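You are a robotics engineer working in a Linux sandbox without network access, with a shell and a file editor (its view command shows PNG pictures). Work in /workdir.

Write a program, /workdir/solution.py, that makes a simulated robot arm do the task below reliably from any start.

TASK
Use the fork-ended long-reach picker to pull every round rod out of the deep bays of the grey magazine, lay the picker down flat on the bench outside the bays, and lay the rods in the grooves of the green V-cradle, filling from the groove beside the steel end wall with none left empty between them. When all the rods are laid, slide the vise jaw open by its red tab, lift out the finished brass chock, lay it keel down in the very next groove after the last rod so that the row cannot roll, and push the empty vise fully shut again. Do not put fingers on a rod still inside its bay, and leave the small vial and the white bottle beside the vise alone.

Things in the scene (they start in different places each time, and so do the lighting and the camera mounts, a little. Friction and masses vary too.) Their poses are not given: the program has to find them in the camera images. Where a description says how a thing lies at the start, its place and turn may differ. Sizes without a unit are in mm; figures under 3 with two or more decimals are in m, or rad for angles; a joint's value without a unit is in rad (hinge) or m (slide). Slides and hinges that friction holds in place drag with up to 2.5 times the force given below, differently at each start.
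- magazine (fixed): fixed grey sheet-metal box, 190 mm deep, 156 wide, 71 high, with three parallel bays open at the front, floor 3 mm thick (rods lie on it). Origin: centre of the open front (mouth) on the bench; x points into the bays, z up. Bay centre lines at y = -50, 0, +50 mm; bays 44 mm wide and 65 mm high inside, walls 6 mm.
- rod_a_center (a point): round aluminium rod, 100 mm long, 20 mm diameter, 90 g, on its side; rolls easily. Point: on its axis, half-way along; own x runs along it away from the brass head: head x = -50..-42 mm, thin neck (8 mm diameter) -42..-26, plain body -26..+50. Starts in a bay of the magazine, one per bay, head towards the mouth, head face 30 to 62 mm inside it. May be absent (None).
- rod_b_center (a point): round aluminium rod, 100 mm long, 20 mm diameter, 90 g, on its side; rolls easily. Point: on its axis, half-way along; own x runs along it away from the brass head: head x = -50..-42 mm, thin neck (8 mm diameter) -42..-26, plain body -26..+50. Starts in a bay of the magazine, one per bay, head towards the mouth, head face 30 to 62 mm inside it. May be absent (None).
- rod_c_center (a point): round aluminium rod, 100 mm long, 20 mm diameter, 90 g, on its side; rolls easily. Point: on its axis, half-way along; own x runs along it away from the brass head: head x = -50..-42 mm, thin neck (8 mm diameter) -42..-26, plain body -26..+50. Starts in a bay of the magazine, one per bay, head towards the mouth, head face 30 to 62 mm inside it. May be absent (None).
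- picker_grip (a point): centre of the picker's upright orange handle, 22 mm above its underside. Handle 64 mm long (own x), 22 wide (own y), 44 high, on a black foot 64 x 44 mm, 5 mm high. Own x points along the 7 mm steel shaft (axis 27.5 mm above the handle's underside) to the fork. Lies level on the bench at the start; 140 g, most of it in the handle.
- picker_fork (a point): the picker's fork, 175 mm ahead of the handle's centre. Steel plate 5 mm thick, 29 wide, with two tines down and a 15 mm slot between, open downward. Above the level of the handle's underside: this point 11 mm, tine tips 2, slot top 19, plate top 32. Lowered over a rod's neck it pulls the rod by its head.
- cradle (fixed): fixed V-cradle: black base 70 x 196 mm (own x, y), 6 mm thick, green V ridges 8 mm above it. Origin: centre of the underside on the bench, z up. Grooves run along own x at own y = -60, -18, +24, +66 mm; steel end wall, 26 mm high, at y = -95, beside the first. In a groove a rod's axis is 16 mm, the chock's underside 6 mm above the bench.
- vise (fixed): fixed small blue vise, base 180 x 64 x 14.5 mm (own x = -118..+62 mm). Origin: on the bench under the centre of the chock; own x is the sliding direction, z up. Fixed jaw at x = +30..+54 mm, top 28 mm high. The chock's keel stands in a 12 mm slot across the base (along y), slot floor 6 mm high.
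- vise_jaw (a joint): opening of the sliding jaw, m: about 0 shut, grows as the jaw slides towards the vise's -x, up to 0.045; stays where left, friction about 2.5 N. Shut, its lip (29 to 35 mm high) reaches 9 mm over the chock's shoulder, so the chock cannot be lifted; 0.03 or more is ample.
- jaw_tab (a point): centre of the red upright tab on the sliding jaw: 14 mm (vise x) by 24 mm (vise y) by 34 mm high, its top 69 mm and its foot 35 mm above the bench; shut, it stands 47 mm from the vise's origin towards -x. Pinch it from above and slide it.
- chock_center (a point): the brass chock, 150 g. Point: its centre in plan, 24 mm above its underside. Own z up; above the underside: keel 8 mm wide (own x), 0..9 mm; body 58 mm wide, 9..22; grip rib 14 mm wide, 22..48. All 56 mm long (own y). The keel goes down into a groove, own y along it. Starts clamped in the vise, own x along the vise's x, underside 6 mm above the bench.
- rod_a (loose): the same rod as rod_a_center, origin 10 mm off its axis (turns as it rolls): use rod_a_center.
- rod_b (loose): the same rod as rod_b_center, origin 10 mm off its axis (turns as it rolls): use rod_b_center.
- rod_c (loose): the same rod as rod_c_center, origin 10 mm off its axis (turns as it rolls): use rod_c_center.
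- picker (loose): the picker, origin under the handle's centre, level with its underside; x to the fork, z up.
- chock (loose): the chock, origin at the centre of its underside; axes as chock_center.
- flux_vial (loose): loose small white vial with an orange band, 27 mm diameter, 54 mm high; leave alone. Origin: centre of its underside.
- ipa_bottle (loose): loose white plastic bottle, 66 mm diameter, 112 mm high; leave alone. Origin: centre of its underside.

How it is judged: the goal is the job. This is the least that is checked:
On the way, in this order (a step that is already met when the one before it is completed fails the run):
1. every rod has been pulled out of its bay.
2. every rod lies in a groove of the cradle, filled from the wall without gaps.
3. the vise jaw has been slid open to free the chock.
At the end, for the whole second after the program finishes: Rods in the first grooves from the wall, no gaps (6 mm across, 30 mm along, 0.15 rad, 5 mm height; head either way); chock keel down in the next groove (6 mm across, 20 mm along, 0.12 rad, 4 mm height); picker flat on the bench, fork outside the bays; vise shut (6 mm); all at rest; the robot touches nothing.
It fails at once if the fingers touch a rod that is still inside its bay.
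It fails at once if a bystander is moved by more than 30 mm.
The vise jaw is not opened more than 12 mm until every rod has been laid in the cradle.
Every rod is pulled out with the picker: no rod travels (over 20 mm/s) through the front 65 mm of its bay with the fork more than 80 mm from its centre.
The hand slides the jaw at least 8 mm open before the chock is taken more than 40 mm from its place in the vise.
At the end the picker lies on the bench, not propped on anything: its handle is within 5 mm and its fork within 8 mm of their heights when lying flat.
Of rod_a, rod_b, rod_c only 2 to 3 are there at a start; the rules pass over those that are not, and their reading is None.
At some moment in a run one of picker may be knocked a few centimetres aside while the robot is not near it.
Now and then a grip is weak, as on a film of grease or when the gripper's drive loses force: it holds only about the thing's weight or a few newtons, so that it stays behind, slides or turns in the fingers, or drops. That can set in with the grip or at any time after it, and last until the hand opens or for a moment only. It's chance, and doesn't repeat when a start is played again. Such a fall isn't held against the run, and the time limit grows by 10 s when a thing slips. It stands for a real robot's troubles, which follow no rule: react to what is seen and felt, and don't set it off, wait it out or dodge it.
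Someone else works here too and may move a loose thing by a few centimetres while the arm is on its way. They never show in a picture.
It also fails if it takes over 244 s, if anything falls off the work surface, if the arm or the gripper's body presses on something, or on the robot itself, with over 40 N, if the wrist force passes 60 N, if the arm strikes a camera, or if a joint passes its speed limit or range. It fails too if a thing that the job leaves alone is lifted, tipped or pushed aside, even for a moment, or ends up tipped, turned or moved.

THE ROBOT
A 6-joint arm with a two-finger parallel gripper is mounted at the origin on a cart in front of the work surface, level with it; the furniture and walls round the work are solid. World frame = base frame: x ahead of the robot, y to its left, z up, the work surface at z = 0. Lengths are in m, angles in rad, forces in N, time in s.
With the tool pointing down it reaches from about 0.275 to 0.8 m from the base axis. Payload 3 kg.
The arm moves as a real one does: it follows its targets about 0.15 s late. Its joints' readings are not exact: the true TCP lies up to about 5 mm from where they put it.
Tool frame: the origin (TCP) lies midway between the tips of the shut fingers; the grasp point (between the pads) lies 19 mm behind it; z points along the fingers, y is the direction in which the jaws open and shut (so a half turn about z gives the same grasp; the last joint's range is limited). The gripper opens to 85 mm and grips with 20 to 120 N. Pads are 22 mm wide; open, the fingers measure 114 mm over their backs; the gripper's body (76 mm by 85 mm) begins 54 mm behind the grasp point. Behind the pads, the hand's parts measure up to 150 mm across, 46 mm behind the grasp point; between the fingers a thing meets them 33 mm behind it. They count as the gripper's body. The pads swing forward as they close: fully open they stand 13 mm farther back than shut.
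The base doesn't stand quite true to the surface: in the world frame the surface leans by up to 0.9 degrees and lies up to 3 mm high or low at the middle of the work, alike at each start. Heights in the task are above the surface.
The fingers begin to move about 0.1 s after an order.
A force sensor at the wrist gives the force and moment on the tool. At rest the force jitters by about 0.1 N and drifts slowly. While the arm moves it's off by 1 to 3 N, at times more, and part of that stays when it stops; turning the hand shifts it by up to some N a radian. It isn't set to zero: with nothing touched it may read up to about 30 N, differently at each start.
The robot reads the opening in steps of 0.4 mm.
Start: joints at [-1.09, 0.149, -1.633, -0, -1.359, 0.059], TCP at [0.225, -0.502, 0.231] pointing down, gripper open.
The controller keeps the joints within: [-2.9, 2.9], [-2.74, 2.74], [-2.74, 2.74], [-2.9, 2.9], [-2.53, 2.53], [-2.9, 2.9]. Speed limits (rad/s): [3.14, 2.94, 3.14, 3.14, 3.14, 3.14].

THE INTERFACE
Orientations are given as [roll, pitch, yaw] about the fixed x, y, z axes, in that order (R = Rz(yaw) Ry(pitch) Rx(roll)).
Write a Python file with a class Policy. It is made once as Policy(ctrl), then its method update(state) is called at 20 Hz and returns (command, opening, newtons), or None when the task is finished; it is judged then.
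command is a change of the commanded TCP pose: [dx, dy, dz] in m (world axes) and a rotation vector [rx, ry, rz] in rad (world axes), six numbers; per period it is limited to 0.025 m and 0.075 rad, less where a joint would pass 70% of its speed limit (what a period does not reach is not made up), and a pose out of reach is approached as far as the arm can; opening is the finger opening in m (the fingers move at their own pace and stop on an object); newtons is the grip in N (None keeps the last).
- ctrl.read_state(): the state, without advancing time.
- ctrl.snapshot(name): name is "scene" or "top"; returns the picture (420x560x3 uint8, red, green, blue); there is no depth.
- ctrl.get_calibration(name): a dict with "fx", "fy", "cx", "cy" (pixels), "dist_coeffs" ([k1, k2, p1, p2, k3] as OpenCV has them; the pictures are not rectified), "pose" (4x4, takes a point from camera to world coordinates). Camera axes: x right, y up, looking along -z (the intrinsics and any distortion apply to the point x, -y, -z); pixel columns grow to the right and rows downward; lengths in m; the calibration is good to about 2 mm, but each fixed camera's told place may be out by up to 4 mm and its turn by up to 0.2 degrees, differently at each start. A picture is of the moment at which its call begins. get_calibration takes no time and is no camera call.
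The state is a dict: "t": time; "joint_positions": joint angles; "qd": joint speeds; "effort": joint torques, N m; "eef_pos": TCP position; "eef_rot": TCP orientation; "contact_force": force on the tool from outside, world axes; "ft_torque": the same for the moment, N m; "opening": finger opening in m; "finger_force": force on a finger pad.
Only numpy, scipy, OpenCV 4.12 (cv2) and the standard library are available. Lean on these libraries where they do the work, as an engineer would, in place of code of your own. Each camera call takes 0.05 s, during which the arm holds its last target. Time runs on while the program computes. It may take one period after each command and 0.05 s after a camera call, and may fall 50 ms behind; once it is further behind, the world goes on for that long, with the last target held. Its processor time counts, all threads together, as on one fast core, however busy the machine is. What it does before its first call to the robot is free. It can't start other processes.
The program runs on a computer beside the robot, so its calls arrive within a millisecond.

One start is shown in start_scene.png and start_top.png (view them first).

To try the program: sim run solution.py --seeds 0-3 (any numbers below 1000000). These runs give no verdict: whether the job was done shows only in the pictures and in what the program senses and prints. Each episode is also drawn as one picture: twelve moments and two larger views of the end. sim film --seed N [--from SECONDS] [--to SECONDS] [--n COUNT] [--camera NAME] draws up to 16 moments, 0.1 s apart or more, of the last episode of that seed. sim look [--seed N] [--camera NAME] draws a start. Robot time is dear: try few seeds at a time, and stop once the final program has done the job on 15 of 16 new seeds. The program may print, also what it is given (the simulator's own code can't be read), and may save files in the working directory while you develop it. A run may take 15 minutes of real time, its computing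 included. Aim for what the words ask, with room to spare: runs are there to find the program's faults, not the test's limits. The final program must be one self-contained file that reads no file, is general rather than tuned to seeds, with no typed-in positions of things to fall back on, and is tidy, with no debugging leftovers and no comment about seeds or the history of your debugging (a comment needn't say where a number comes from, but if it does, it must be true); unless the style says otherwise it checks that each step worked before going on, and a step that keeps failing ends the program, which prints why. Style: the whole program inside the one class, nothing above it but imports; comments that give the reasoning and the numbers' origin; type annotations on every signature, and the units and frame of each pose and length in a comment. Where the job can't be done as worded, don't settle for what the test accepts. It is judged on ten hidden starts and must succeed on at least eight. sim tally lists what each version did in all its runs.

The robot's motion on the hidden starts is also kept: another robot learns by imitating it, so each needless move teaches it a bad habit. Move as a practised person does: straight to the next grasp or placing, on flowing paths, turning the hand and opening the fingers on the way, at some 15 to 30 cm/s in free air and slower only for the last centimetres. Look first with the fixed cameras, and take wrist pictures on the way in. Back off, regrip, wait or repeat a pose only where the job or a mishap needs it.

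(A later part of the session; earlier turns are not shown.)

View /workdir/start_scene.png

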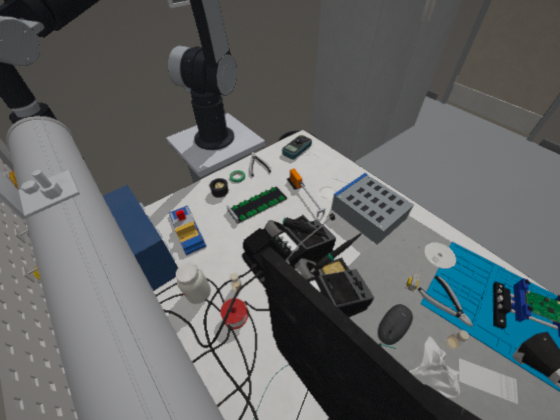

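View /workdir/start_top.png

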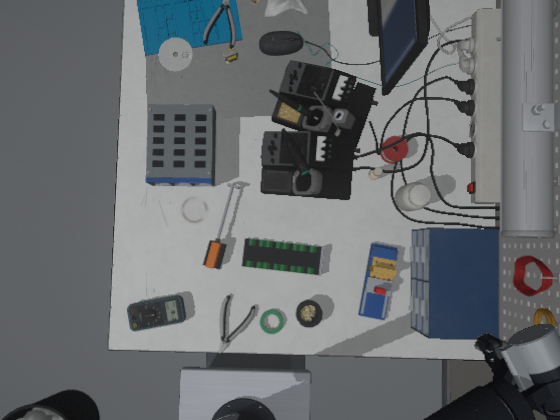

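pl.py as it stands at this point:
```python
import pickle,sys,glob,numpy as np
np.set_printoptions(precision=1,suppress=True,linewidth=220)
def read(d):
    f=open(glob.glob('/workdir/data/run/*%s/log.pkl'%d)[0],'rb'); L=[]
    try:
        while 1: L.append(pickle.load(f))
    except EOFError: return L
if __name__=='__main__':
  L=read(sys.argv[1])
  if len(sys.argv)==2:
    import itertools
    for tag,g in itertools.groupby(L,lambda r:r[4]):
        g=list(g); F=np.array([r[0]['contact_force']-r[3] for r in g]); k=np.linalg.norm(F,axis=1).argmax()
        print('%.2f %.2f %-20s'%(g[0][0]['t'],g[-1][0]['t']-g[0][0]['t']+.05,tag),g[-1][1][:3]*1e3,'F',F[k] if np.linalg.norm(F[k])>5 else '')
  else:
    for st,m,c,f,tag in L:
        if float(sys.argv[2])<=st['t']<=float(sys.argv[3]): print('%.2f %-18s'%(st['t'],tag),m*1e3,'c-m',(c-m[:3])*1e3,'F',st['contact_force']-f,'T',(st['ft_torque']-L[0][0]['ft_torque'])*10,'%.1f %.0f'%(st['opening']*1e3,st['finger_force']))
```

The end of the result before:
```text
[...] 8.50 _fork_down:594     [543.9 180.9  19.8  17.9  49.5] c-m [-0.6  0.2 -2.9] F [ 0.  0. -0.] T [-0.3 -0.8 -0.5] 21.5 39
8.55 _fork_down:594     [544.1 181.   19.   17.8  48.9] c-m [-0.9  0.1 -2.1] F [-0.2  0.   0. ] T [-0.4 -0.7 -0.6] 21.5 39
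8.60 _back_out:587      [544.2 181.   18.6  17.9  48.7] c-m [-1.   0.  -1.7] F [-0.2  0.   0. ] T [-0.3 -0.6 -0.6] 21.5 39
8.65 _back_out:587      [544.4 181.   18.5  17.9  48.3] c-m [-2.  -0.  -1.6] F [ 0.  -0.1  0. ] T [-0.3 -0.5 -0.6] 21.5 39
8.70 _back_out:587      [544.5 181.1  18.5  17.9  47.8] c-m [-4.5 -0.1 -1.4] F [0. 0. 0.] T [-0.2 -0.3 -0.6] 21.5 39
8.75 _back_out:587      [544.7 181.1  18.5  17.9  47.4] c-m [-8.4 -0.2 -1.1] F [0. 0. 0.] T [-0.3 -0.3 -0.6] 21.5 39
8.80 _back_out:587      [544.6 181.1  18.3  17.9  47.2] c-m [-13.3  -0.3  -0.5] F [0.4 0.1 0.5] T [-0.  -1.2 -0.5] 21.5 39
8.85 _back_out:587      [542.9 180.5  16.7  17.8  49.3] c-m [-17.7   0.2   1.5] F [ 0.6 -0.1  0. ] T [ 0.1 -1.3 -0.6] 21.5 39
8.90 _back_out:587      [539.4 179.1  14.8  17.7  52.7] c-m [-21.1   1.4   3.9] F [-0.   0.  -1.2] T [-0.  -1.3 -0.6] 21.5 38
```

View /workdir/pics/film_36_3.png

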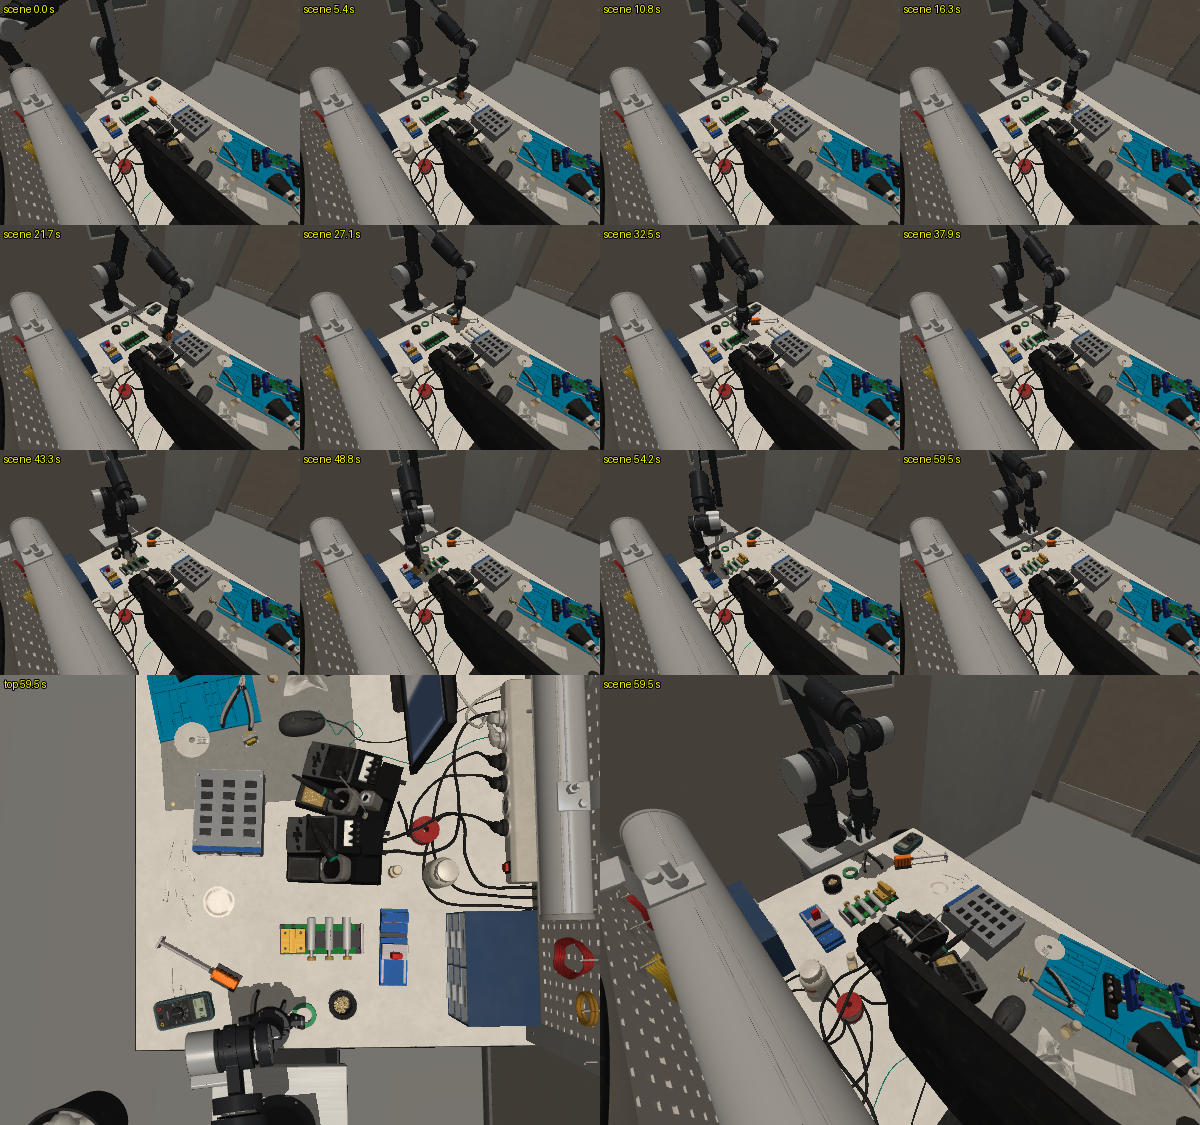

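```bash
cd /workdir; python3 pl.py 529006553 30.9 32.1; echo; python3 pl.py 529006553 33.3 34.2; echo;  python3 pl.py 529006553 39.0 40.3; echo; python3 pl.py 529006553 42 42.8; echo; python3 pl.py 228856100 3.9 5.2;  python3 pl.py 228856100 | head -30; python3 pl.py 228856100 18 18.1
```

```text
30.90 _lay_rod:764       [ 557.9  172.1   22.8 -277.2   -5.4] c-m [ -3.    0.4 -16.5] F [0.  0.  0.2] T [ 0.6  0.3 -0.2] 35.8 0
30.95 _lay_rod:764       [ 557.4  172.3   18.9 -277.1   -4.8] c-m [ -2.5   0.3 -14.8] F [-0.3  0.   0. ] T [ 0.6  0.4 -0.2] 35.8 0
31.00 _lay_rod:764       [ 556.8  172.3   14.7 -276.9   -3.9] c-m [ -1.9   0.3 -11.7] F [0.  0.2 0. ] T [ 0.6  0.4 -0.2] 35.8 0
31.05 _lay_rod:765       [ 556.2  172.3   10.9 -276.8   -3. ] c-m [-1.3  0.3 -7.9] F [ 0.5  0.4 -0.2] T [ 0.9  0.4 -0.1] 35.8 0
31.10 _lay_rod:765       [ 555.7  172.2    7.6 -276.7   -2. ] c-m [-0.8  0.3 -4.6] F [-0.   0.  -0.4] T [ 0.7  0.4 -0.2] 35.8 0
31.15 _lay_rod:765       [ 555.3  172.2    5.3 -276.6   -1.2] c-m [-0.4  0.4 -2.3] F [ 0.   0.1 -0.3] T [ 0.7  0.4 -0.2] 35.8 0
31.20 _lay_rod:765       [ 555.   172.1    4.  -276.6   -0.6] c-m [-0.1  0.4 -1. ] F [ 0.  -0.  -0.1] T [ 0.7  0.5 -0.2] 35.8 0
31.25 _lay_rod:765       [ 555.   172.2    3.6 -276.5   -0.6] c-m [-0.1  0.4 -0.6] F [0. 0. 0.] T [ 0.7  0.4 -0.1] 35.8 0
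31.30 _lay_rod:765       [ 555.1  172.3    3.6 -276.5   -0.9] c-m [-0.2  0.3 -0.6] F [0.2 0.  0.3] T [ 0.9  0.2 -0.1] 30.2 0
31.35 _lay_rod:765       [ 555.1  172.3    3.6 -276.5   -1.1] c-m [-0.2  0.2 -0.6] F [0. 0. 0.] T [ 1.2  0.3 -0.1] 22.7 0
31.40 _lay_rod:765       [ 555.2  172.4    3.7 -276.5   -1.3] c-m [-0.3  0.2 -0.7] F [0.1 0.  9.4] T [ 0.8  0.3 -0.4] 19.1 29
31.45 _lay_rod:769       [ 555.2  172.4    3.7 -276.5   -1.3] c-m [-0.3  0.2 -0.7] F [-0.1  0.   8.3] T [ 0.9  0.7 -0.4] 19.1 29
31.50 _lay_rod:769       [ 555.2  172.4    3.7 -276.5   -1.3] c-m [-0.3  0.2  0.7] F [ 0.  -0.   8.3] T [ 0.8  0.7 -0.4] 19.1 29
31.55 _lay_rod:769       [ 555.2  172.4    3.7 -276.5   -1.3] c-m [-0.3  0.2  4.5] F [0. 0. 8.] T [ 0.8  0.6 -0.4] 19.1 29
31.60 _lay_rod:769       [ 555.2  172.4    3.7 -276.5   -1.3] c-m [-0.3  0.2 10.2] F [ 0.1 -0.   7.9] T [ 0.8  0.7 -0.5] 19.1 29
31.65 _lay_rod:769       [ 555.2  172.4    3.7 -276.5   -1.3] c-m [-0.3  0.2 17.3] F [0.  0.  7.8] T [ 0.8  0.6 -0.4] 19.1 29
31.70 _lay_rod:769       [ 555.1  172.3    3.7 -276.8   -1.1] c-m [-0.2  0.2 25.1] F [ 0.1  0.1 -2.2] T [ 0.9  0.1 -0.2] 18.3 37
31.75 _lay_rod:769       [ 554.2  172.     5.3 -276.8    1.1] c-m [ 0.7  0.6 31.5] F [ 0.3 -0.8 -2.8] T [ 0.8  0.2 -0.2] 19.5 11
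31.80 _lay_rod:771       [ 552.2  171.3    9.5 -276.8    5.4] c-m [ 2.7  1.2 34.8] F [ 0.  -0.7 -2.7] T [ 0.8  0.3 -0.2] 18.3 28
31.85 _lay_rod:771       [ 550.5  170.7   16.  -276.8    8.5] c-m [ 3.5  0.7 35.1] F [-0.1  0.  -2.3] T [ 0.7  0.6 -0.2] 18.3 34
31.90 _lay_rod:771       [ 549.9  170.6   24.  -276.7    8.9] c-m [ 1.5 -2.1 32.3] F [-0.9  0.  -1.6] T [ 0.6  0.9 -0.2] 18.3 34
31.95 _lay_rod:771       [ 550.6  170.9   33.1 -276.7    6.7] c-m [-3.1 -6.9 26.2] F [-0.5  0.  -1.7] T [ 0.7  0.4 -0.2] 18.3 34
32.00 _lay_rod:771       [ 551.5  171.3   42.1 -276.     3.4] c-m [ -8.9 -12.9  17.9] F [ 0.2  0.4 -0.9] T [ 0.9 -0.1 -0.2] 18.3 34
32.05 _lay_rod:771       [ 551.7  171.4   50.3 -267.8   -0.2] c-m [-14.6 -19.5   9.7] F [-0.4  0.  -0.9] T [ 0.5  0.7 -0.2] 18.3 34
32.10 _lay_rod:772       [ 551.8  171.    57.8 -256.2   -5.7] c-m [-20.6 -25.9   2.2] F [0.4 0.4 0.3] T [ 1.5 -0.3 -0.2] 18.3 34

33.30 _lay_rod:774       [471.3 -73.   41.2  -7.8 -13.2] c-m [ -4.8  -5.1 -21.2] F [ 0.6  0.2 -0.4] T [ 0.4  0.7 -0.2] 18.3 34
33.35 _lay_rod:774       [470.1 -74.6  34.8  -6.5 -10.4] c-m [ -3.7  -3.6 -16.6] F [ 0.9  0.5 -0.2] T [ 0.4  0.7 -0.2] 18.3 34
33.40 _lay_rod:774       [468.7 -75.5  29.   -5.5  -6.4] c-m [ -2.3  -2.6 -12.8] F [-0.   0.1 -0.4] T [ 0.6  0.8 -0.3] 18.3 34
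33.45 _lay_rod:774       [467.5 -76.   24.6  -5.2  -3.1] c-m [ -1.1  -2.1 -10.5] F [0. 0. 0.] T [ 0.6  0.9 -0.3] 18.3 34
33.50 _lay_rod:774       [467.  -76.4  21.5  -5.2  -1.4] c-m [-0.5 -1.7 -9.2] F [-0.2  0.   0.4] T [ 0.7  0.9 -0.2] 18.3 34
33.55 _lay_rod:774       [466.9 -76.8  19.1  -5.2  -1.2] c-m [-0.4 -1.3 -8.2] F [-0.   0.   0.2] T [ 0.6  0.8 -0.2] 18.3 34
33.60 _lay_rod:774       [467.  -77.2  17.1  -5.3  -1.6] c-m [-0.6 -1.  -6.8] F [0.2 0.  0.1] T [ 0.6  0.7 -0.2] 18.3 34
33.65 _lay_rod:775       [467.  -77.5  15.1  -5.4  -1.9] c-m [-0.6 -0.7 -4.9] F [ 0.  -0.3  0.2] T [-0.1  0.5 -0.4] 18.3 34
33.70 _lay_rod:775       [467.1 -78.   13.6  -5.5  -2. ] c-m [-0.7 -0.2 -3.3] F [-1.2 -2.8  7.2] T [-4.5  1.4 -0.9] 18.3 35
33.75 _lay_rod:776       [467.2 -78.2  13.2  -5.2  -1.8] c-m [-0.8  0.1 -3. ] F [-3.   4.2 46.7] T [ 9.7  7.5 -0.9] 18.3 39
33.80 _lay_rod:776       [467.2 -78.2  13.2  -5.2  -1.8] c-m [-0.8  0.1 -3. ] F [-2.8  4.2 46.8] T [10.2  7.4 -0.9] 18.3 39
33.85 _lay_rod:776       [467.2 -78.2  13.2  -5.2  -1.8] c-m [-0.8  0.1 -3. ] F [-2.8  4.1 46.6] T [10.   7.4 -0.9] 18.3 39
33.90 _lay_rod:776       [467.3 -78.2  12.5  -5.3  -2.6] c-m [-0.9  0.1 -2.3] F [ 2.2 -0.5  1.8] T [ 0.5 -0.6 -0.3] 24.3 0
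33.95 _over_tab:816      [467.3 -78.2  11.7  -5.3  -3. ] c-m [-0.9  0.1 -1.5] F [ 1.  -0.2  0. ] T [ 1.   0.4 -0.2] 27.9 0
34.00 _over_tab:816      [467.  -78.2  11.2  -5.3  -2.1] c-m [-0.6  0.1  0.4] F [ 0.2  0.  -0.4] T [ 0.8  0.8 -0.1] 27.9 0
34.05 _over_tab:816      [466.9 -78.2  11.   -5.3  -1.6] c-m [-0.4  0.   4.6] F [0.4 0.  0. ] T [ 0.6  0.7 -0.2] 27.9 0
34.10 _over_tab:816      [466.8 -78.2  10.9  -5.3  -1.5] c-m [-0.4  0.  10.6] F [0.5 0.  0. ] T [ 0.7  0.7 -0.2] 27.9 0
34.15 _over_tab:816      [466.8 -78.2  11.   -5.3  -1.5] c-m [-0.4  0.  18. ] F [0.1 0.  0. ] T [ 0.7  0.7 -0.2] 27.9 0
34.20 _over_tab:816      [466.5 -78.2  11.2  -5.3  -0.6] c-m [-0.1  0.  26.3] F [ 0.4  0.  -0.7] T [ 0.7  0.5 -0.2] 27.9 0

39.00 _lay_chock:874     [  455.4  -232.6    61.8 -1519.5    -5.7] c-m [ -2.2   3.4 -24.4] F [0.  0.  0.3] T [-0.4 -0.4  0. ] 33.8 0
39.05 _lay_chock:874     [  456.1  -232.5    56.1 -1519.1    -5.9] c-m [ -2.9   3.3 -21.7] F [-0.2 -0.7  0.2] T [-0.3 -0.4  0.1] 33.8 0
39.10 _lay_chock:874     [  455.8  -232.     50.  -1518.8    -5.2] c-m [ -2.6   2.8 -16.9] F [ 0.3 -0.  -1. ] T [-0.3 -0.2 -0. ] 33.8 0
39.15 _lay_chock:875     [  454.9  -231.3    44.2 -1518.4    -4.2] c-m [ -1.7   2.2 -11.2] F [ 0.   0.4 -0.7] T [-0.3 -0.2 -0. ] 33.8 0
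39.20 _lay_chock:875     [  454.1  -230.8    39.5 -1518.2    -3.2] c-m [-0.9  1.6 -6.5] F [-0.4  0.1 -0.3] T [-0.2 -0.1  0. ] 33.8 0
39.25 _lay_chock:875     [  453.5  -230.4    36.3 -1518.     -2.5] c-m [-0.3  1.2 -3.3] F [-0.4  0.  -0.2] T [-0.2 -0.1  0.1] 33.8 0
39.30 _lay_chock:875     [  453.2  -230.1    34.6 -1517.9    -2.2] c-m [-0.   1.  -1.6] F [-0.1 -0.  -0.3] T [-0.2 -0.1  0.1] 33.8 0
39.35 _lay_chock:875     [  453.2  -230.1    34.1 -1517.7    -2.2] c-m [-0.   0.9 -1.1] F [0.  0.  0.1] T [-0.2 -0.2  0.2] 33.8 0
39.40 _lay_chock:875     [  453.4  -230.1    34.1 -1517.6    -2.4] c-m [-0.2  0.9 -1.1] F [-0.   0.   0.1] T [-0.2 -0.2  0.1] 28.3 0
39.45 _lay_chock:875     [  453.5  -230.1    34.  -1517.6    -2.6] c-m [-0.3  0.9 -1. ] F [ 0.1 -0.   0. ] T [-0.3 -0.2  0.1] 20.7 0
39.50 _lay_chock:875     [  453.6  -230.1    34.1 -1517.5    -2.7] c-m [-0.4  0.9 -1.1] F [-3.2  2.2 23.4] T [ 3.9  0.4 -0.2] 13.5 25
39.55 _lay_chock:875     [  453.7  -230.1    34.1 -1517.5    -2.9] c-m [-0.5  1.  -1.1] F [-0.5  0.   9.9] T [0.4 0.8 0.1] 13.1 37
39.60 _lay_chock:879     [  453.7  -230.1    34.1 -1517.5    -3. ] c-m [-0.5  1.  -1.1] F [-0.4  0.  10.4] T [0.  0.1 0. ] 13.1 37
39.65 _lay_chock:879     [  453.7  -230.1    34.1 -1517.5    -3. ] c-m [-0.5  1.   0.3] F [-0.1  0.  10.2] T [ 0.1 -0.1  0.1] 13.1 37
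39.70 _lay_chock:879     [  453.7  -230.1    34.1 -1517.5    -2.9] c-m [-0.5  1.   4. ] F [-0.   0.   9.9] T [ 0.1 -0.1  0.1] 13.1 37
39.75 _lay_chock:879     [  453.7  -230.1    34.1 -1517.5    -3. ] c-m [-0.5  1.   9.4] F [0.2 0.  9.8] T [ 0.2 -0.1  0. ] 13.1 37
39.80 _lay_chock:879     [  453.7  -230.1    34.1 -1517.5    -3. ] c-m [-0.5  1.  15.8] F [-0.   0.   9.6] T [0.1 0.  0.1] 13.1 37
39.85 _lay_chock:879     [  453.6  -230.1    34.2 -1517.5    -2.8] c-m [-0.4  0.9 22.5] F [ 1.5 -0.1 -1.1] T [-0.6 -2.  -0. ] 13.1 36
39.90 _lay_chock:879     [  453.   -229.7    35.6 -1517.7    -2. ] c-m [ 0.2  0.6 27.5] F [ 9.3  0.2 -4.9] T [ -0.3 -20.2  -2.3] 13.1 36
39.95 _lay_chock:880     [  452.6  -229.1    39.1 -1519.2    -0.7] c-m [ 0.6 -0.1 29.6] F [13.4  0.8 -4.8] T [  0.8 -30.5  -2.9] 13.1 36
40.00 _lay_chock:880     [  451.9  -228.4    44.4 -1519.1     0.5] c-m [ 1.4 -0.3 28.1] F [ 0.8  0.3 -3.5] T [ 0.1 -2.1  0. ] 13.1 35
40.05 _lay_chock:880     [  449.3  -227.3    50.3 -1519.2     3.8] c-m [ 4.   0.1 23.9] F [-2.  -0.3 -2. ] T [-0.2  0.9  0.1] 13.1 35
40.10 _lay_chock:880     [  448.4  -227.     56.6 -1519.2     5. ] c-m [ 5.1  2.2 17.5] F [-0.9  0.1 -1.4] T [-0.3  0.5  0.1] 13.1 35
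40.15 _lay_chock:880     [  449.5  -227.3    62.9 -1518.1     3.4] c-m [ 4.2  5.7 11.2] F [ 0.3 -0.8 -1.1] T [-0.6 -0.1  0. ] 13.1 35
40.20 _lay_chock:880     [  451.2  -227.2    68.  -1509.4     1.3] c-m [2.8 9.6 6.1] F [ 0.2 -0.6 -0.3] T [-0.7 -0.4  0.1] 13.1 35
40.25 _lay_chock:880     [  452.5  -226.1    71.1 -1495.2    -0.1] c-m [ 1.9 13.2  3. ] F [ 0.6  0.  -0.8] T [-0.7 -0.3  0. ] 13.1 35
40.30 _lay_chock:880     [  453.8  -224.1    73.2 -1475.1    -1.2] c-m [ 1.  16.6  0.9] F [-0.1  0.4 -1.5] T [-0.5 -0.   0. ] 13.1 35

42.00 _lay_chock:882     [467.2 -36.5  52.3  -6.4  -1.9] c-m [-0.5  0.4 -9.9] F [-0.2 -0.1  0.1] T [ 0.7  0.8 -0.2] 12.7 42
42.05 _lay_chock:882     [467.  -36.5  49.8  -6.2  -1.4] c-m [-0.3  0.4 -9.5] F [0. 0. 0.] T [ 0.6  0.8 -0.2] 12.7 42
42.10 _lay_chock:882     [467.1 -36.5  47.6  -6.   -1.7] c-m [-0.5  0.4 -9. ] F [0. 0. 0.] T [ 0.7  0.6 -0.2] 12.7 42
42.15 _lay_chock:882     [467.2 -36.5  45.4  -6.   -1.9] c-m [-0.5  0.3 -7.9] F [ 0.3 -0.4 -0.2] T [ 0.6  0.6 -0.2] 12.7 42
42.20 _lay_chock:883     [467.2 -36.5  43.2  -5.9  -1.9] c-m [-0.5  0.3 -6.6] F [ 0.5 -0.2  0. ] T [ 0.8  0.7 -0.2] 12.7 42
42.25 _lay_chock:883     [467.  -36.5  41.2  -5.9  -1.5] c-m [-0.4  0.3 -5.1] F [ 0.2 -0.4  0. ] T [ 0.6  0.7 -0.3] 12.7 42
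42.30 _lay_chock:883     [466.9 -36.4  39.5  -5.9  -1.1] c-m [-0.2  0.3 -3.9] F [0.  0.  0.4] T [ 0.6  0.7 -0.3] 12.7 42
42.35 _lay_chock:884     [466.9 -36.5  38.4  -5.9  -1.2] c-m [-0.2  0.3  2. ] F [ 0.8  0.2 16.1] T [ 2.   3.2 -0.2] 12.7 44
42.40 _lay_chock:884     [467.  -36.5  38.3  -5.8  -1. ] c-m [-0.3  0.3  2.1] F [-5.5  1.1 41.5] T [ 3.4 15.2 -0.3] 12.7 47
42.45 _lay_chock:884     [467.  -36.5  38.3  -5.8  -1. ] c-m [-0.3  0.3  2.1] F [-5.4  1.1 41.6] T [ 3.7 15.2 -0.3] 12.7 47
42.50 _lay_chock:884     [466.8 -36.4  38.   -5.9  -0.9] c-m [-0.2  0.3  2.4] F [ 1.8 -0.5  2.6] T [ 0.5 -0.4 -0.2] 18.7 0
42.55 _over_tab:816      [466.8 -36.4  38.   -5.9  -0.7] c-m [-0.1  0.3  2.4] F [0.8 0.  1.9] T [ 0.8  0.1 -0.2] 26.3 0
42.60 _over_tab:816      [466.8 -36.4  37.9  -5.9  -0.7] c-m [-0.1  0.3  3.8] F [0.2 0.  1. ] T [ 0.9  0.4 -0.2] 29.9 0
42.65 _over_tab:816      [466.7 -36.4  37.9  -5.9  -0.6] c-m [-0.   0.3  7.6] F [ 0.  -0.1  0.7] T [ 0.7  0.6 -0.4] 29.9 0
42.70 _over_tab:816      [466.5 -36.4  37.9  -5.9  -0. ] c-m [ 0.1  0.3 13.1] F [-0.1 -0.4  0.2] T [ 0.7  0.5 -0.2] 29.9 0
42.75 _over_tab:816      [465.6 -36.4  38.2  -5.9   2.7] c-m [ 1.1  0.3 19.3] F [ 0.   0.3 -0.4] T [ 0.7  0.6 -0.3] 29.9 0
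42.80 _over_tab:818      [464.3 -36.4  39.9  -5.9   5.8] c-m [ 2.4  0.3 24.7] F [ 0.   0.1 -0.4] T [ 0.7  0.6 -0.2] 29.9 0

3.90 _take_picker:573   [415.9 121.3  65.  -46.7  -8.6] c-m [ -4.2  -1.1 -28.6] F [-0.4  0.   0.6] T [-0.  -0.3 -0.6] 56.1 0
3.95 _take_picker:573   [415.9 121.4  58.6 -46.8  -8.6] c-m [ -4.3  -1.1 -28.4] F [-0.7 -0.4 -0.9] T [-0.2 -0.1 -0.6] 56.1 0
4.00 _take_picker:573   [415.1 121.1  51.3 -47.1  -6.9] c-m [ -3.4  -0.8 -27. ] F [-0.3  0.  -0.2] T [-0.2  0.2 -0.5] 56.1 0
4.05 _take_picker:573   [414.3 120.8  44.1 -47.2  -5.4] c-m [ -2.7  -0.5 -24.8] F [0.  0.3 0.3] T [-0.3  0.2 -0.6] 56.1 0
4.10 _take_picker:573   [413.9 120.6  37.4 -47.3  -4.6] c-m [ -2.3  -0.4 -22.2] F [-0.1 -0.1  0. ] T [-0.2  0.1 -0.5] 56.1 0
4.15 _take_picker:573   [413.6 120.5  31.  -47.4  -3.9] c-m [ -2.   -0.2 -18.9] F [ 0.3 -0.3  0.5] T [-0.2  0.  -0.6] 56.1 0
4.20 _take_picker:573   [413.2 120.3  25.1 -47.6  -3. ] c-m [ -1.6  -0.1 -14.8] F [ 0.  -0.4  0. ] T [-0.2  0.1 -0.5] 56.1 0
4.25 _take_picker:574   [412.7 120.1  20.  -47.7  -2. ] c-m [ -1.1   0.1 -10. ] F [ 0.  -0.4 -0.3] T [-0.2  0.  -0.5] 56.1 0
4.30 _take_picker:574   [412.3 119.9  15.9 -47.8  -1.2] c-m [-0.7  0.3 -5.9] F [0.2 0.2 0. ] T [-0.2  0.1 -0.5] 56.1 0
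4.35 _take_picker:574   [412.  119.8  13.  -47.9  -0.6] c-m [-0.4  0.4 -3. ] F [-0.   0.   0.2] T [-0.2  0.1 -0.5] 56.1 0
4.40 _take_picker:574   [411.8 119.7  11.4 -47.9  -0.2] c-m [-0.2  0.5 -1.4] F [-0.1  0.   0. ] T [-0.2  0.1 -0.6] 56.1 0
4.45 _take_picker:574   [411.8 119.7  10.8 -47.9  -0.2] c-m [-0.1  0.5 -0.8] F [-0.  -0.1  0. ] T [-0.2  0.1 -0.6] 56.1 0
4.50 _take_picker:574   [411.9 119.8  10.7 -47.9  -0.8] c-m [-0.3  0.4 -0.7] F [0.2 0.  0.1] T [-0.2  0.1 -0.5] 50.1 0
4.55 _take_picker:574   [412.  119.8  10.7 -47.9  -1. ] c-m [-0.4  0.4 -0.7] F [0. 0. 0.] T [-0.1  0.1 -0.6] 42.6 0
4.60 _take_picker:574   [412.  119.8  10.7 -47.9  -1.2] c-m [-0.4  0.4 -0.7] F [0. 0. 0.] T [-0.2  0.1 -0.5] 35.4 0
4.65 _take_picker:574   [412.  119.8  10.6 -47.8  -1.1] c-m [-0.4  0.5 -0.6] F [-0.  -4.7  4.2] T [-8.9  0.2 -0.7] 27.9 2
4.70 _take_picker:574   [412.1 119.9  10.8 -47.7  -1.5] c-m [-0.5  0.3 -0.8] F [-3.7 -2.1  4.4] T [-2.4  4.3 -0.5] 21.1 59
4.75 _back_out:587      [408.9 125.7  10.7 -47.3  -1.7] c-m [-0.5  0.2 -0.7] F [ 1.3 -4.4 15.3] T [-9.4 -1.  -0.7] 21.1 61
4.85 _back_out:587      [408.9 125.7  10.7 -47.3  -1.7] c-m [-0.5  0.2  4.1] F [ 1.1 -3.7 15.3] T [-8.6 -0.8 -0.7] 21.1 61
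4.90 _back_out:587      [408.8 125.8  10.6 -47.3  -1.5] c-m [-0.4  0.1  9. ] F [ 0.3  0.9 -0.1] T [ 0.  -0.8 -0.6] 21.1 59
4.95 _back_out:587      [408.8 125.8  10.6 -47.3  -1.5] c-m [-0.4  0.1 14.2] F [0.  0.2 1. ] T [-0.7 -0.5 -0.6] 21.1 59
5.00 _probe_bay:605     [408.7 125.7  10.8 -47.3  -1.3] c-m [-0.3  0.2 18.6] F [-0.4  0.1 -2.4] T [-0.1  0.1 -0.6] 21.1 59
5.05 _probe_bay:605     [407.5 125.3  12.7 -47.3   1.6] c-m [ 1.3  1.9 20.4] F [-0.3  0.2 -2.2] T [-0.1 -0.2 -0.6] 21.5 44
5.10 _probe_bay:605     [405.6 124.6  16.3 -47.3   6. ] c-m [ 4.2  6.2 18.6] F [ 0.   0.4 -1.7] T [-0.2  0.1 -0.5] 21.5 40
5.15 _probe_bay:605     [404.2 124.2  20.7 -47.1   8.6] c-m [ 7.2 12.1 15.1] F [-0.2 -0.6 -0.8] T [-0.7  0.5 -0.4] 21.5 39
5.20 _probe_bay:605     [404.  124.9  25.3 -45.5   8.8] c-m [ 9.1 18.  11.6] F [-0.7 -0.3 -0.8] T [-0.7  0.8 -0.4] 21.5 39
0.00 3.40 _take_picker:567     [398.9  83.8  93.8] F 
3.40 0.85 _take_picker:573     [413.2 120.3  25.1] F 
4.25 0.50 _take_picker:574     [412.1 119.9  10.8] F [-0.  -4.7  4.2]
4.75 0.25 _back_out:587        [408.8 125.8  10.6] F [ 1.3 -4.4 15.3]
5.00 0.40 _probe_bay:605       [411.9 138.2  38.1] F 
5.40 0.35 _probe_bay:606       [427.8 178.2  40.8] F 
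5.75 0.10 _probe_bay:608       [430.1 179.3  32.9] F 
5.85 0.30 _probe_bay:610       [436.  180.9  26.6] F 
6.15 0.70 _probe_bay:611       [499.5 181.3  26.5] F 
6.85 1.25 _probe_bay:613       [543.1 180.8  26.4] F 
8.10 0.50 _fork_down:594       [544.1 181.   19. ] F 
8.60 1.05 _back_out:587        [436.4 173.5  23.5] F 
9.65 0.15 _lower_picker:644    [422.9 174.4  25.3] F 
9.80 0.40 _lower_picker:645    [414.8 191.5  50.8] F 
10.20 0.25 _lower_picker:646    [404.6 215.   52.2] F 
10.45 0.45 _lower_picker:648    [404.6 215.9  19.7] F 
10.90 0.30 _let_go:526          [405.1 216.   10.4] F 
11.20 0.15 _let_go:527          [405.5 216.4   8.5] F [ 0.  -1.5  5.3]
11.35 0.20 _let_go:528          [404.4 215.8   8.5] F 
11.55 0.20 _let_go:529          [404.5 216.   10.9] F 
11.75 0.40 _stand_back:533      [401.  214.   23.3] F 
12.15 1.25 _stand_back:534      [301.1  23.5 130.1] F 
13.40 0.40 _stand_back:535      [290.7   1.  131.2] F 
13.80 1.15 _take_picker:567     [383.1 168.5  93.1] F 
14.95 0.85 _take_picker:573     [407.3 214.9  24.4] F 
15.80 0.50 _take_picker:574     [407.2 215.1  10.8] F [-3.8 -2.6  5.2]
16.30 0.25 _back_out:587        [406.9 215.2  10.7] F [-0.4  0.2 16.4]
16.55 0.35 _probe_bay:605       [405.4 210.5  32. ] F 
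16.90 0.35 _probe_bay:606       [427.4 183.5  40.1] F 
17.25 0.30 _probe_bay:610       [438.7 179.3  25.8] F 
18.00 _probe_bay:611     [476.9 180.5  26.5  16.3  47.5] c-m [24.1 -0.2 -0.7] F [-0.2 -0.   0.1] T [-0.3 -0.1 -0.6] 21.1 59
18.05 _probe_bay:611     [483.1 180.7  26.5  16.1  47.4] c-m [24.2 -0.3 -0.7] F [0.3 0.3 0. ] T [-0.2 -0.2 -0.6] 21.1 59
18.10 _probe_bay:611     [489.6 180.9  26.5  15.8  47.4] c-m [23.4 -0.4 -0.7] F [ 0.6 -0.   0. ] T [-0.2 -0.2 -0.6] 21.1 59
```

```bash
cd /workdir; cat > holds.py <<'E'
from pl import *
import itertools,os
for d in sorted(os.listdir('data/run'))[-int(sys.argv[1]):]:
    L=read(d); print(d)
    for h,g in itertools.groupby(L,lambda r:r[0]['finger_force']>3):
        g=list(g)
        if h and len(g)>4:
            o=np.array([r[0]['opening']*1e3 for r in g]); f=np.array([r[0]['finger_force'] for r in g]); F=np.array([r[0]['contact_force']-r[3] for r in g]); n=np.linalg.norm(F,axis=1)
            print('  %.1f-%.1f'%(g[0][0]['t'],g[-1][0]['t']),g[2][4],'open',np.array([o[2],o[2:-1].min(),o[2:-1].max(),o[-2]]),'ff',np.array([f[2],f[2:-1].min(),f[2:-1].max(),f[-2]]).round(),'z %.1f %.1f'%(g[2][1][2]*1e3,g[-1][1][2]*1e3),'Fstart',F[:14][n[:14].argmax()],'Fend',F[-8:][n[-8:].argmax()])
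E
python3 holds.py 4; python3 pl.py 529006553 36.5 37.7
```

```text
1799220025138484396
  4.5-26.1 _back_out:587 open [21.1 21.1 21.1 21.1] ff [61. 59. 61. 59.] z 10.4 12.1 Fstart [-0.1  0.4 14.4] Fend [-0.1  0.2 -1. ]
  28.6-31.2 _lay_rod:769 open [18.7 18.7 18.7 18.7] ff [33. 32. 33. 32.] z 3.8 11.4 Fstart [ 0.9 -0.5  7. ] Fend [ 0.1 -0.   0.3]
  34.0-36.6 _lay_rod:769 open [18.7 18.7 18.7 18.7] ff [33. 32. 33. 32.] z 3.7 10.9 Fstart [ 0.9 -0.2  7. ] Fend [ 0.  -0.2 -0.5]
  39.4-42.0 _lay_rod:769 open [18.7 18.7 18.7 18.7] ff [33. 32. 33. 32.] z 3.7 10.9 Fstart [1.  0.  7.7] Fend [-0.3  0.  -0.2]
  44.8-45.8 _open_vise:840 open [13.5 13.5 13.5 13.5] ff [34. 34. 37. 36.] z 46.0 45.8 Fstart [ 4.   9.2 34.7] Fend [ 3.2  8.3 33.9]
  47.7-51.1 _lay_chock:879 open [13.1 13.1 13.1 13.1] ff [40. 38. 42. 42.] z 34.1 33.9 Fstart [15.7  0.4 -5.2] Fend [-2.8  0.6 26.3]
  54.8-55.1 _shut_vise:909 open [29.9 29.9 29.9 29.9] ff [6. 6. 8. 7.] z 45.4 45.3 Fstart [-12.4   0.    8.8] Fend [-12.4   0.    8.8]
1799220025228856100
  4.7-11.4 _back_out:587 open [21.1 21.1 21.5 21.5] ff [61. 38. 61. 42.] z 10.7 8.5 Fstart [ 1.3 -4.4 15.3] Fend [ 0.  -1.5  5.3]
  16.2-34.4 _back_out:587 open [21.1 21.1 21.1 21.1] ff [61. 59. 61. 59.] z 10.7 12.6 Fstart [-0.4  0.2 16.4] Fend [0.  0.  0.3]
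  36.9-39.4 _lay_rod:769 open [18.7 18.7 18.7 18.7] ff [33. 32. 33. 32.] z 3.7 10.9 Fstart [0.1 1.8 8. ] Fend [0.  0.5 0.7]
  42.0-44.5 _lay_rod:769 open [18.7 18.7 18.7 18.7] ff [33. 32. 33. 32.] z 3.7 10.9 Fstart [0.4 0.  7. ] Fend [ 0.   0.3 -0.2]
  47.3-48.2 _open_vise:840 open [13.5 13.5 13.5 13.5] ff [34. 34. 38. 37.] z 45.9 45.8 Fstart [ 4.3 10.3 34.5] Fend [ 3.8  8.3 32.2]
  50.1-53.4 _lay_chock:879 open [13.1 13.1 13.1 13.1] ff [37. 35. 39. 39.] z 34.1 33.9 Fstart [-3.9  2.2 22.7] Fend [-4.5  1.7 28.4]
  61.6-62.0 _shut_vise:909 open [29.9 29.9 29.9 29.9] ff [7. 7. 8. 7.] z 45.5 45.4 Fstart [-12.5  -3.    6.9] Fend [-12.5  -3.    6.9]
1799220025529006553
  4.9-23.8 _back_out:587 open [21.1 21.1 21.1 21.1] ff [61. 59. 61. 59.] z 10.7 12.6 Fstart [-0.9  1.8 17.2] Fend [ 0.1 -0.2  0.5]
  26.2-28.7 _lay_rod:769 open [19.1 19.1 19.1 19.1] ff [30. 28. 30. 28.] z 3.7 11.1 Fstart [-0.3  1.7  9.7] Fend [-0.1  0.   2.9]
  31.4-33.9 _lay_rod:769 open [19.1 18.3 19.5 18.3] ff [29. 11. 39. 39.] z 3.7 13.2 Fstart [0.1 0.  9.4] Fend [-2.8  4.2 46.8]
  36.7-37.6 _open_vise:840 open [13.5 13.5 13.5 13.5] ff [35. 35. 37. 37.] z 45.7 45.6 Fstart [ 7.   9.7 32.4] Fend [ 5.3  9.1 29.9]
  39.5-42.5 _lay_chock:879 open [13.1 12.7 13.9 12.7] ff [37. 10. 47. 47.] z 34.1 38.3 Fstart [-3.2  2.2 23.4] Fend [-5.4  1.1 41.6]
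  51.1-51.3 _shut_vise:909 open [29.9 29.9 29.9 29.9] ff [8. 8. 9. 8.] z 43.8 43.8 Fstart [-15.   -0.9   9. ] Fend [-15.   -0.9   9. ]
1799220025824884685
  5.1-26.4 _back_out:587 open [21.1 21.1 21.1 21.1] ff [61. 59. 61. 59.] z 10.7 12.5 Fstart [-1.2  1.7 16.8] Fend [-0.3  0.   0.5]
  29.2-31.8 _lay_rod:769 open [18.7 18.7 18.7 18.7] ff [33. 32. 33. 32.] z 3.8 11.1 Fstart [0.  0.  5.1] Fend [-0.2  0.6 -0.2]
  34.6-37.2 _lay_rod:769 open [18.7 18.7 18.7 18.7] ff [32. 32. 32. 32.] z 3.7 10.9 Fstart [0.8 0.  7.2] Fend [ 0.2  0.  -0.6]
  40.0-42.5 _lay_rod:769 open [18.7 18.7 18.7 18.7] ff [33. 32. 33. 32.] z 3.7 10.9 Fstart [ 0.5 -0.   5.5] Fend [-0.5  0.1  0. ]
  45.3-46.3 _open_vise:840 open [13.5 13.5 13.5 13.5] ff [34. 34. 37. 37.] z 45.9 45.7 Fstart [ 3.1 12.5 35.9] Fend [ 2.5 10.2 35.5]
  48.1-51.4 _lay_chock:879 open [13.1 13.1 13.1 13.1] ff [37. 35. 38. 38.] z 34.2 33.9 Fstart [13.3  3.2 11. ] Fend [-4.4  0.7 24.3]
  55.0-55.3 _shut_vise:909 open [29.9 29.9 29.9 29.9] ff [7. 7. 8. 7.] z 45.5 45.4 Fstart [-12.6  -2.3   7.8] Fend [-12.6  -2.3   7.8]
36.50 _open_vise:839     [  405.5  -231.9    47.5 -1518.     -0.5] c-m [-0.2  0.2 -2.5] F [ 0.   0.  -0.6] T [-0.3 -0.1  0. ] 29.9 0
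36.55 _open_vise:839     [  405.2  -231.7    46.  -1518.1    -0.1] c-m [ 0.1  0.1 -1. ] F [0.3 0.  0. ] T [-0.3 -0.1  0. ] 29.9 0
36.60 _open_vise:839     [  405.3  -231.8    45.6 -1518.2    -0.3] c-m [ 0.   0.1 -0.6] F [ 0.2 -0.1  0. ] T [-0.4 -0.2  0.1] 24.3 0
36.65 _open_vise:839     [  405.4  -231.9    45.6 -1518.3    -0.6] c-m [-0.2  0.2 -0.6] F [-0.1  0.   0.6] T [-0.  -1.6  0. ] 16.7 1
36.70 _open_vise:839     [  405.8  -231.9    45.7 -1519.1    -1. ] c-m [-0.5  0.3 -0.7] F [-1.5  6.2 15.4] T [10.8  1.8 -2.8] 13.5 35
36.75 _open_vise:840     [  405.8  -231.9    45.7 -1519.1    -0.9] c-m [-0.5  0.3 -0.7] F [-0.9  6.7 14.3] T [12.8  1.3 -2.7] 13.5 35
36.80 _open_vise:840     [  405.8  -231.9    45.7 -1519.1    -0.9] c-m [-1.   0.2 -0.7] F [-0.9  6.6 13.8] T [12.6  1.3 -2.7] 13.5 35
36.85 _open_vise:840     [  405.8  -231.9    45.7 -1519.1    -0.9] c-m [-2.5  0.2 -0.7] F [-0.7  6.5 13.7] T [12.6  1.3 -2.7] 13.5 35
36.90 _open_vise:840     [  405.8  -231.9    45.7 -1519.1    -1. ] c-m [-4.8  0.  -0.7] F [-0.7  6.3 13.5] T [12.7  1.2 -2.7] 13.5 35
36.95 _open_vise:840     [  405.7  -231.9    45.7 -1519.1    -1. ] c-m [-7.7 -0.1 -0.7] F [ 0.   6.  15.1] T [12.1 -0.3 -2.8] 13.5 35
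37.00 _open_vise:840     [  405.6  -231.9    45.6 -1519.3    -1. ] c-m [-10.9  -0.3  -0.6] F [ 6.1  8.7 31.6] T [ 17.2 -11.3  -2.6] 13.5 37
37.05 _open_vise:840     [  404.9  -232.     45.6 -1520.2    -1. ] c-m [-13.9  -0.4  -0.6] F [ 6.8 12.4 30.8] T [ 23.6 -11.7  -2.2] 13.5 37
37.10 _open_vise:840     [  403.1  -232.1    45.6 -1520.     -1. ] c-m [-15.8  -0.5  -0.6] F [ 7.   9.7 32.4] T [ 20.3 -11.9  -2.6] 13.5 37
37.15 _open_vise:840     [  400.4  -232.2    45.6 -1519.8    -1.1] c-m [-16.8  -0.6  -0.6] F [ 7.   9.6 31.1] T [ 20.1 -11.7  -2.6] 13.5 37
37.20 _open_vise:840     [  397.2  -232.4    45.6 -1519.8    -1.1] c-m [-17.   -0.6  -0.6] F [ 5.8  8.4 30.7] T [ 18.8 -11.7  -2.6] 13.5 37
37.25 _open_vise:840     [  393.6  -232.5    45.6 -1519.9    -1.1] c-m [-16.4  -0.6  -0.6] F [ 5.8  8.6 30.2] T [ 18.6 -11.7  -2.5] 13.5 37
37.30 _open_vise:840     [  390.   -232.7    45.6 -1520.     -1. ] c-m [-15.2  -0.5  -0.6] F [ 5.7  7.8 30.1] T [ 18.2 -11.7  -2.2] 13.5 37
37.35 _open_vise:840     [  386.4  -232.9    45.6 -1520.2    -0.9] c-m [-13.3  -0.4  -0.6] F [ 5.3  9.1 29.9] T [ 18.1 -11.6  -2.2] 13.5 37
37.40 _open_vise:840     [  383.1  -233.     45.6 -1520.3    -0.8] c-m [-10.7  -0.3  -0.6] F [ 4.8  8.4 28.8] T [ 18.  -11.5  -2. ] 13.5 37
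37.45 _open_vise:841     [  380.2  -233.2    45.6 -1520.5    -0.8] c-m [-7.9 -0.2 -0.6] F [ 4.2  7.6 28. ] T [ 17.8 -11.4  -2.1] 13.5 37
37.50 _open_vise:841     [  377.9  -233.3    45.6 -1520.7    -0.7] c-m [-5.6 -0.1 -0.6] F [ 4.6  7.2 27.4] T [ 17.6 -11.2  -1.8] 13.5 37
37.55 _open_vise:844     [  376.3  -233.4    45.6 -1520.9    -0.6] c-m [-4.   0.  -0.6] F [ 3.8  7.2 27. ] T [ 17.6 -10.9  -1.8] 13.5 37
37.60 _open_vise:844     [  375.5  -233.4    45.6 -1521.     -0.6] c-m [-3.2  0.  -0.6] F [ 4.2  7.2 27. ] T [ 18.2 -10.8  -1.8] 13.5 37
37.65 _open_vise:844     [  375.1  -233.4    45.6 -1521.     -0.5] c-m [-2.8  0.1 -0.6] F [ 4.   7.8 27.4] T [ 19.3 -10.9  -1.9] 13.5 37
37.70 _open_vise:844     [  374.   -233.3    44.8 -1520.9     0.2] c-m [-1.7 -0.1  0.2] F [-0.1 -2.8 -0.9] T [-0.2 -1.   0.1] 19.5 0
```

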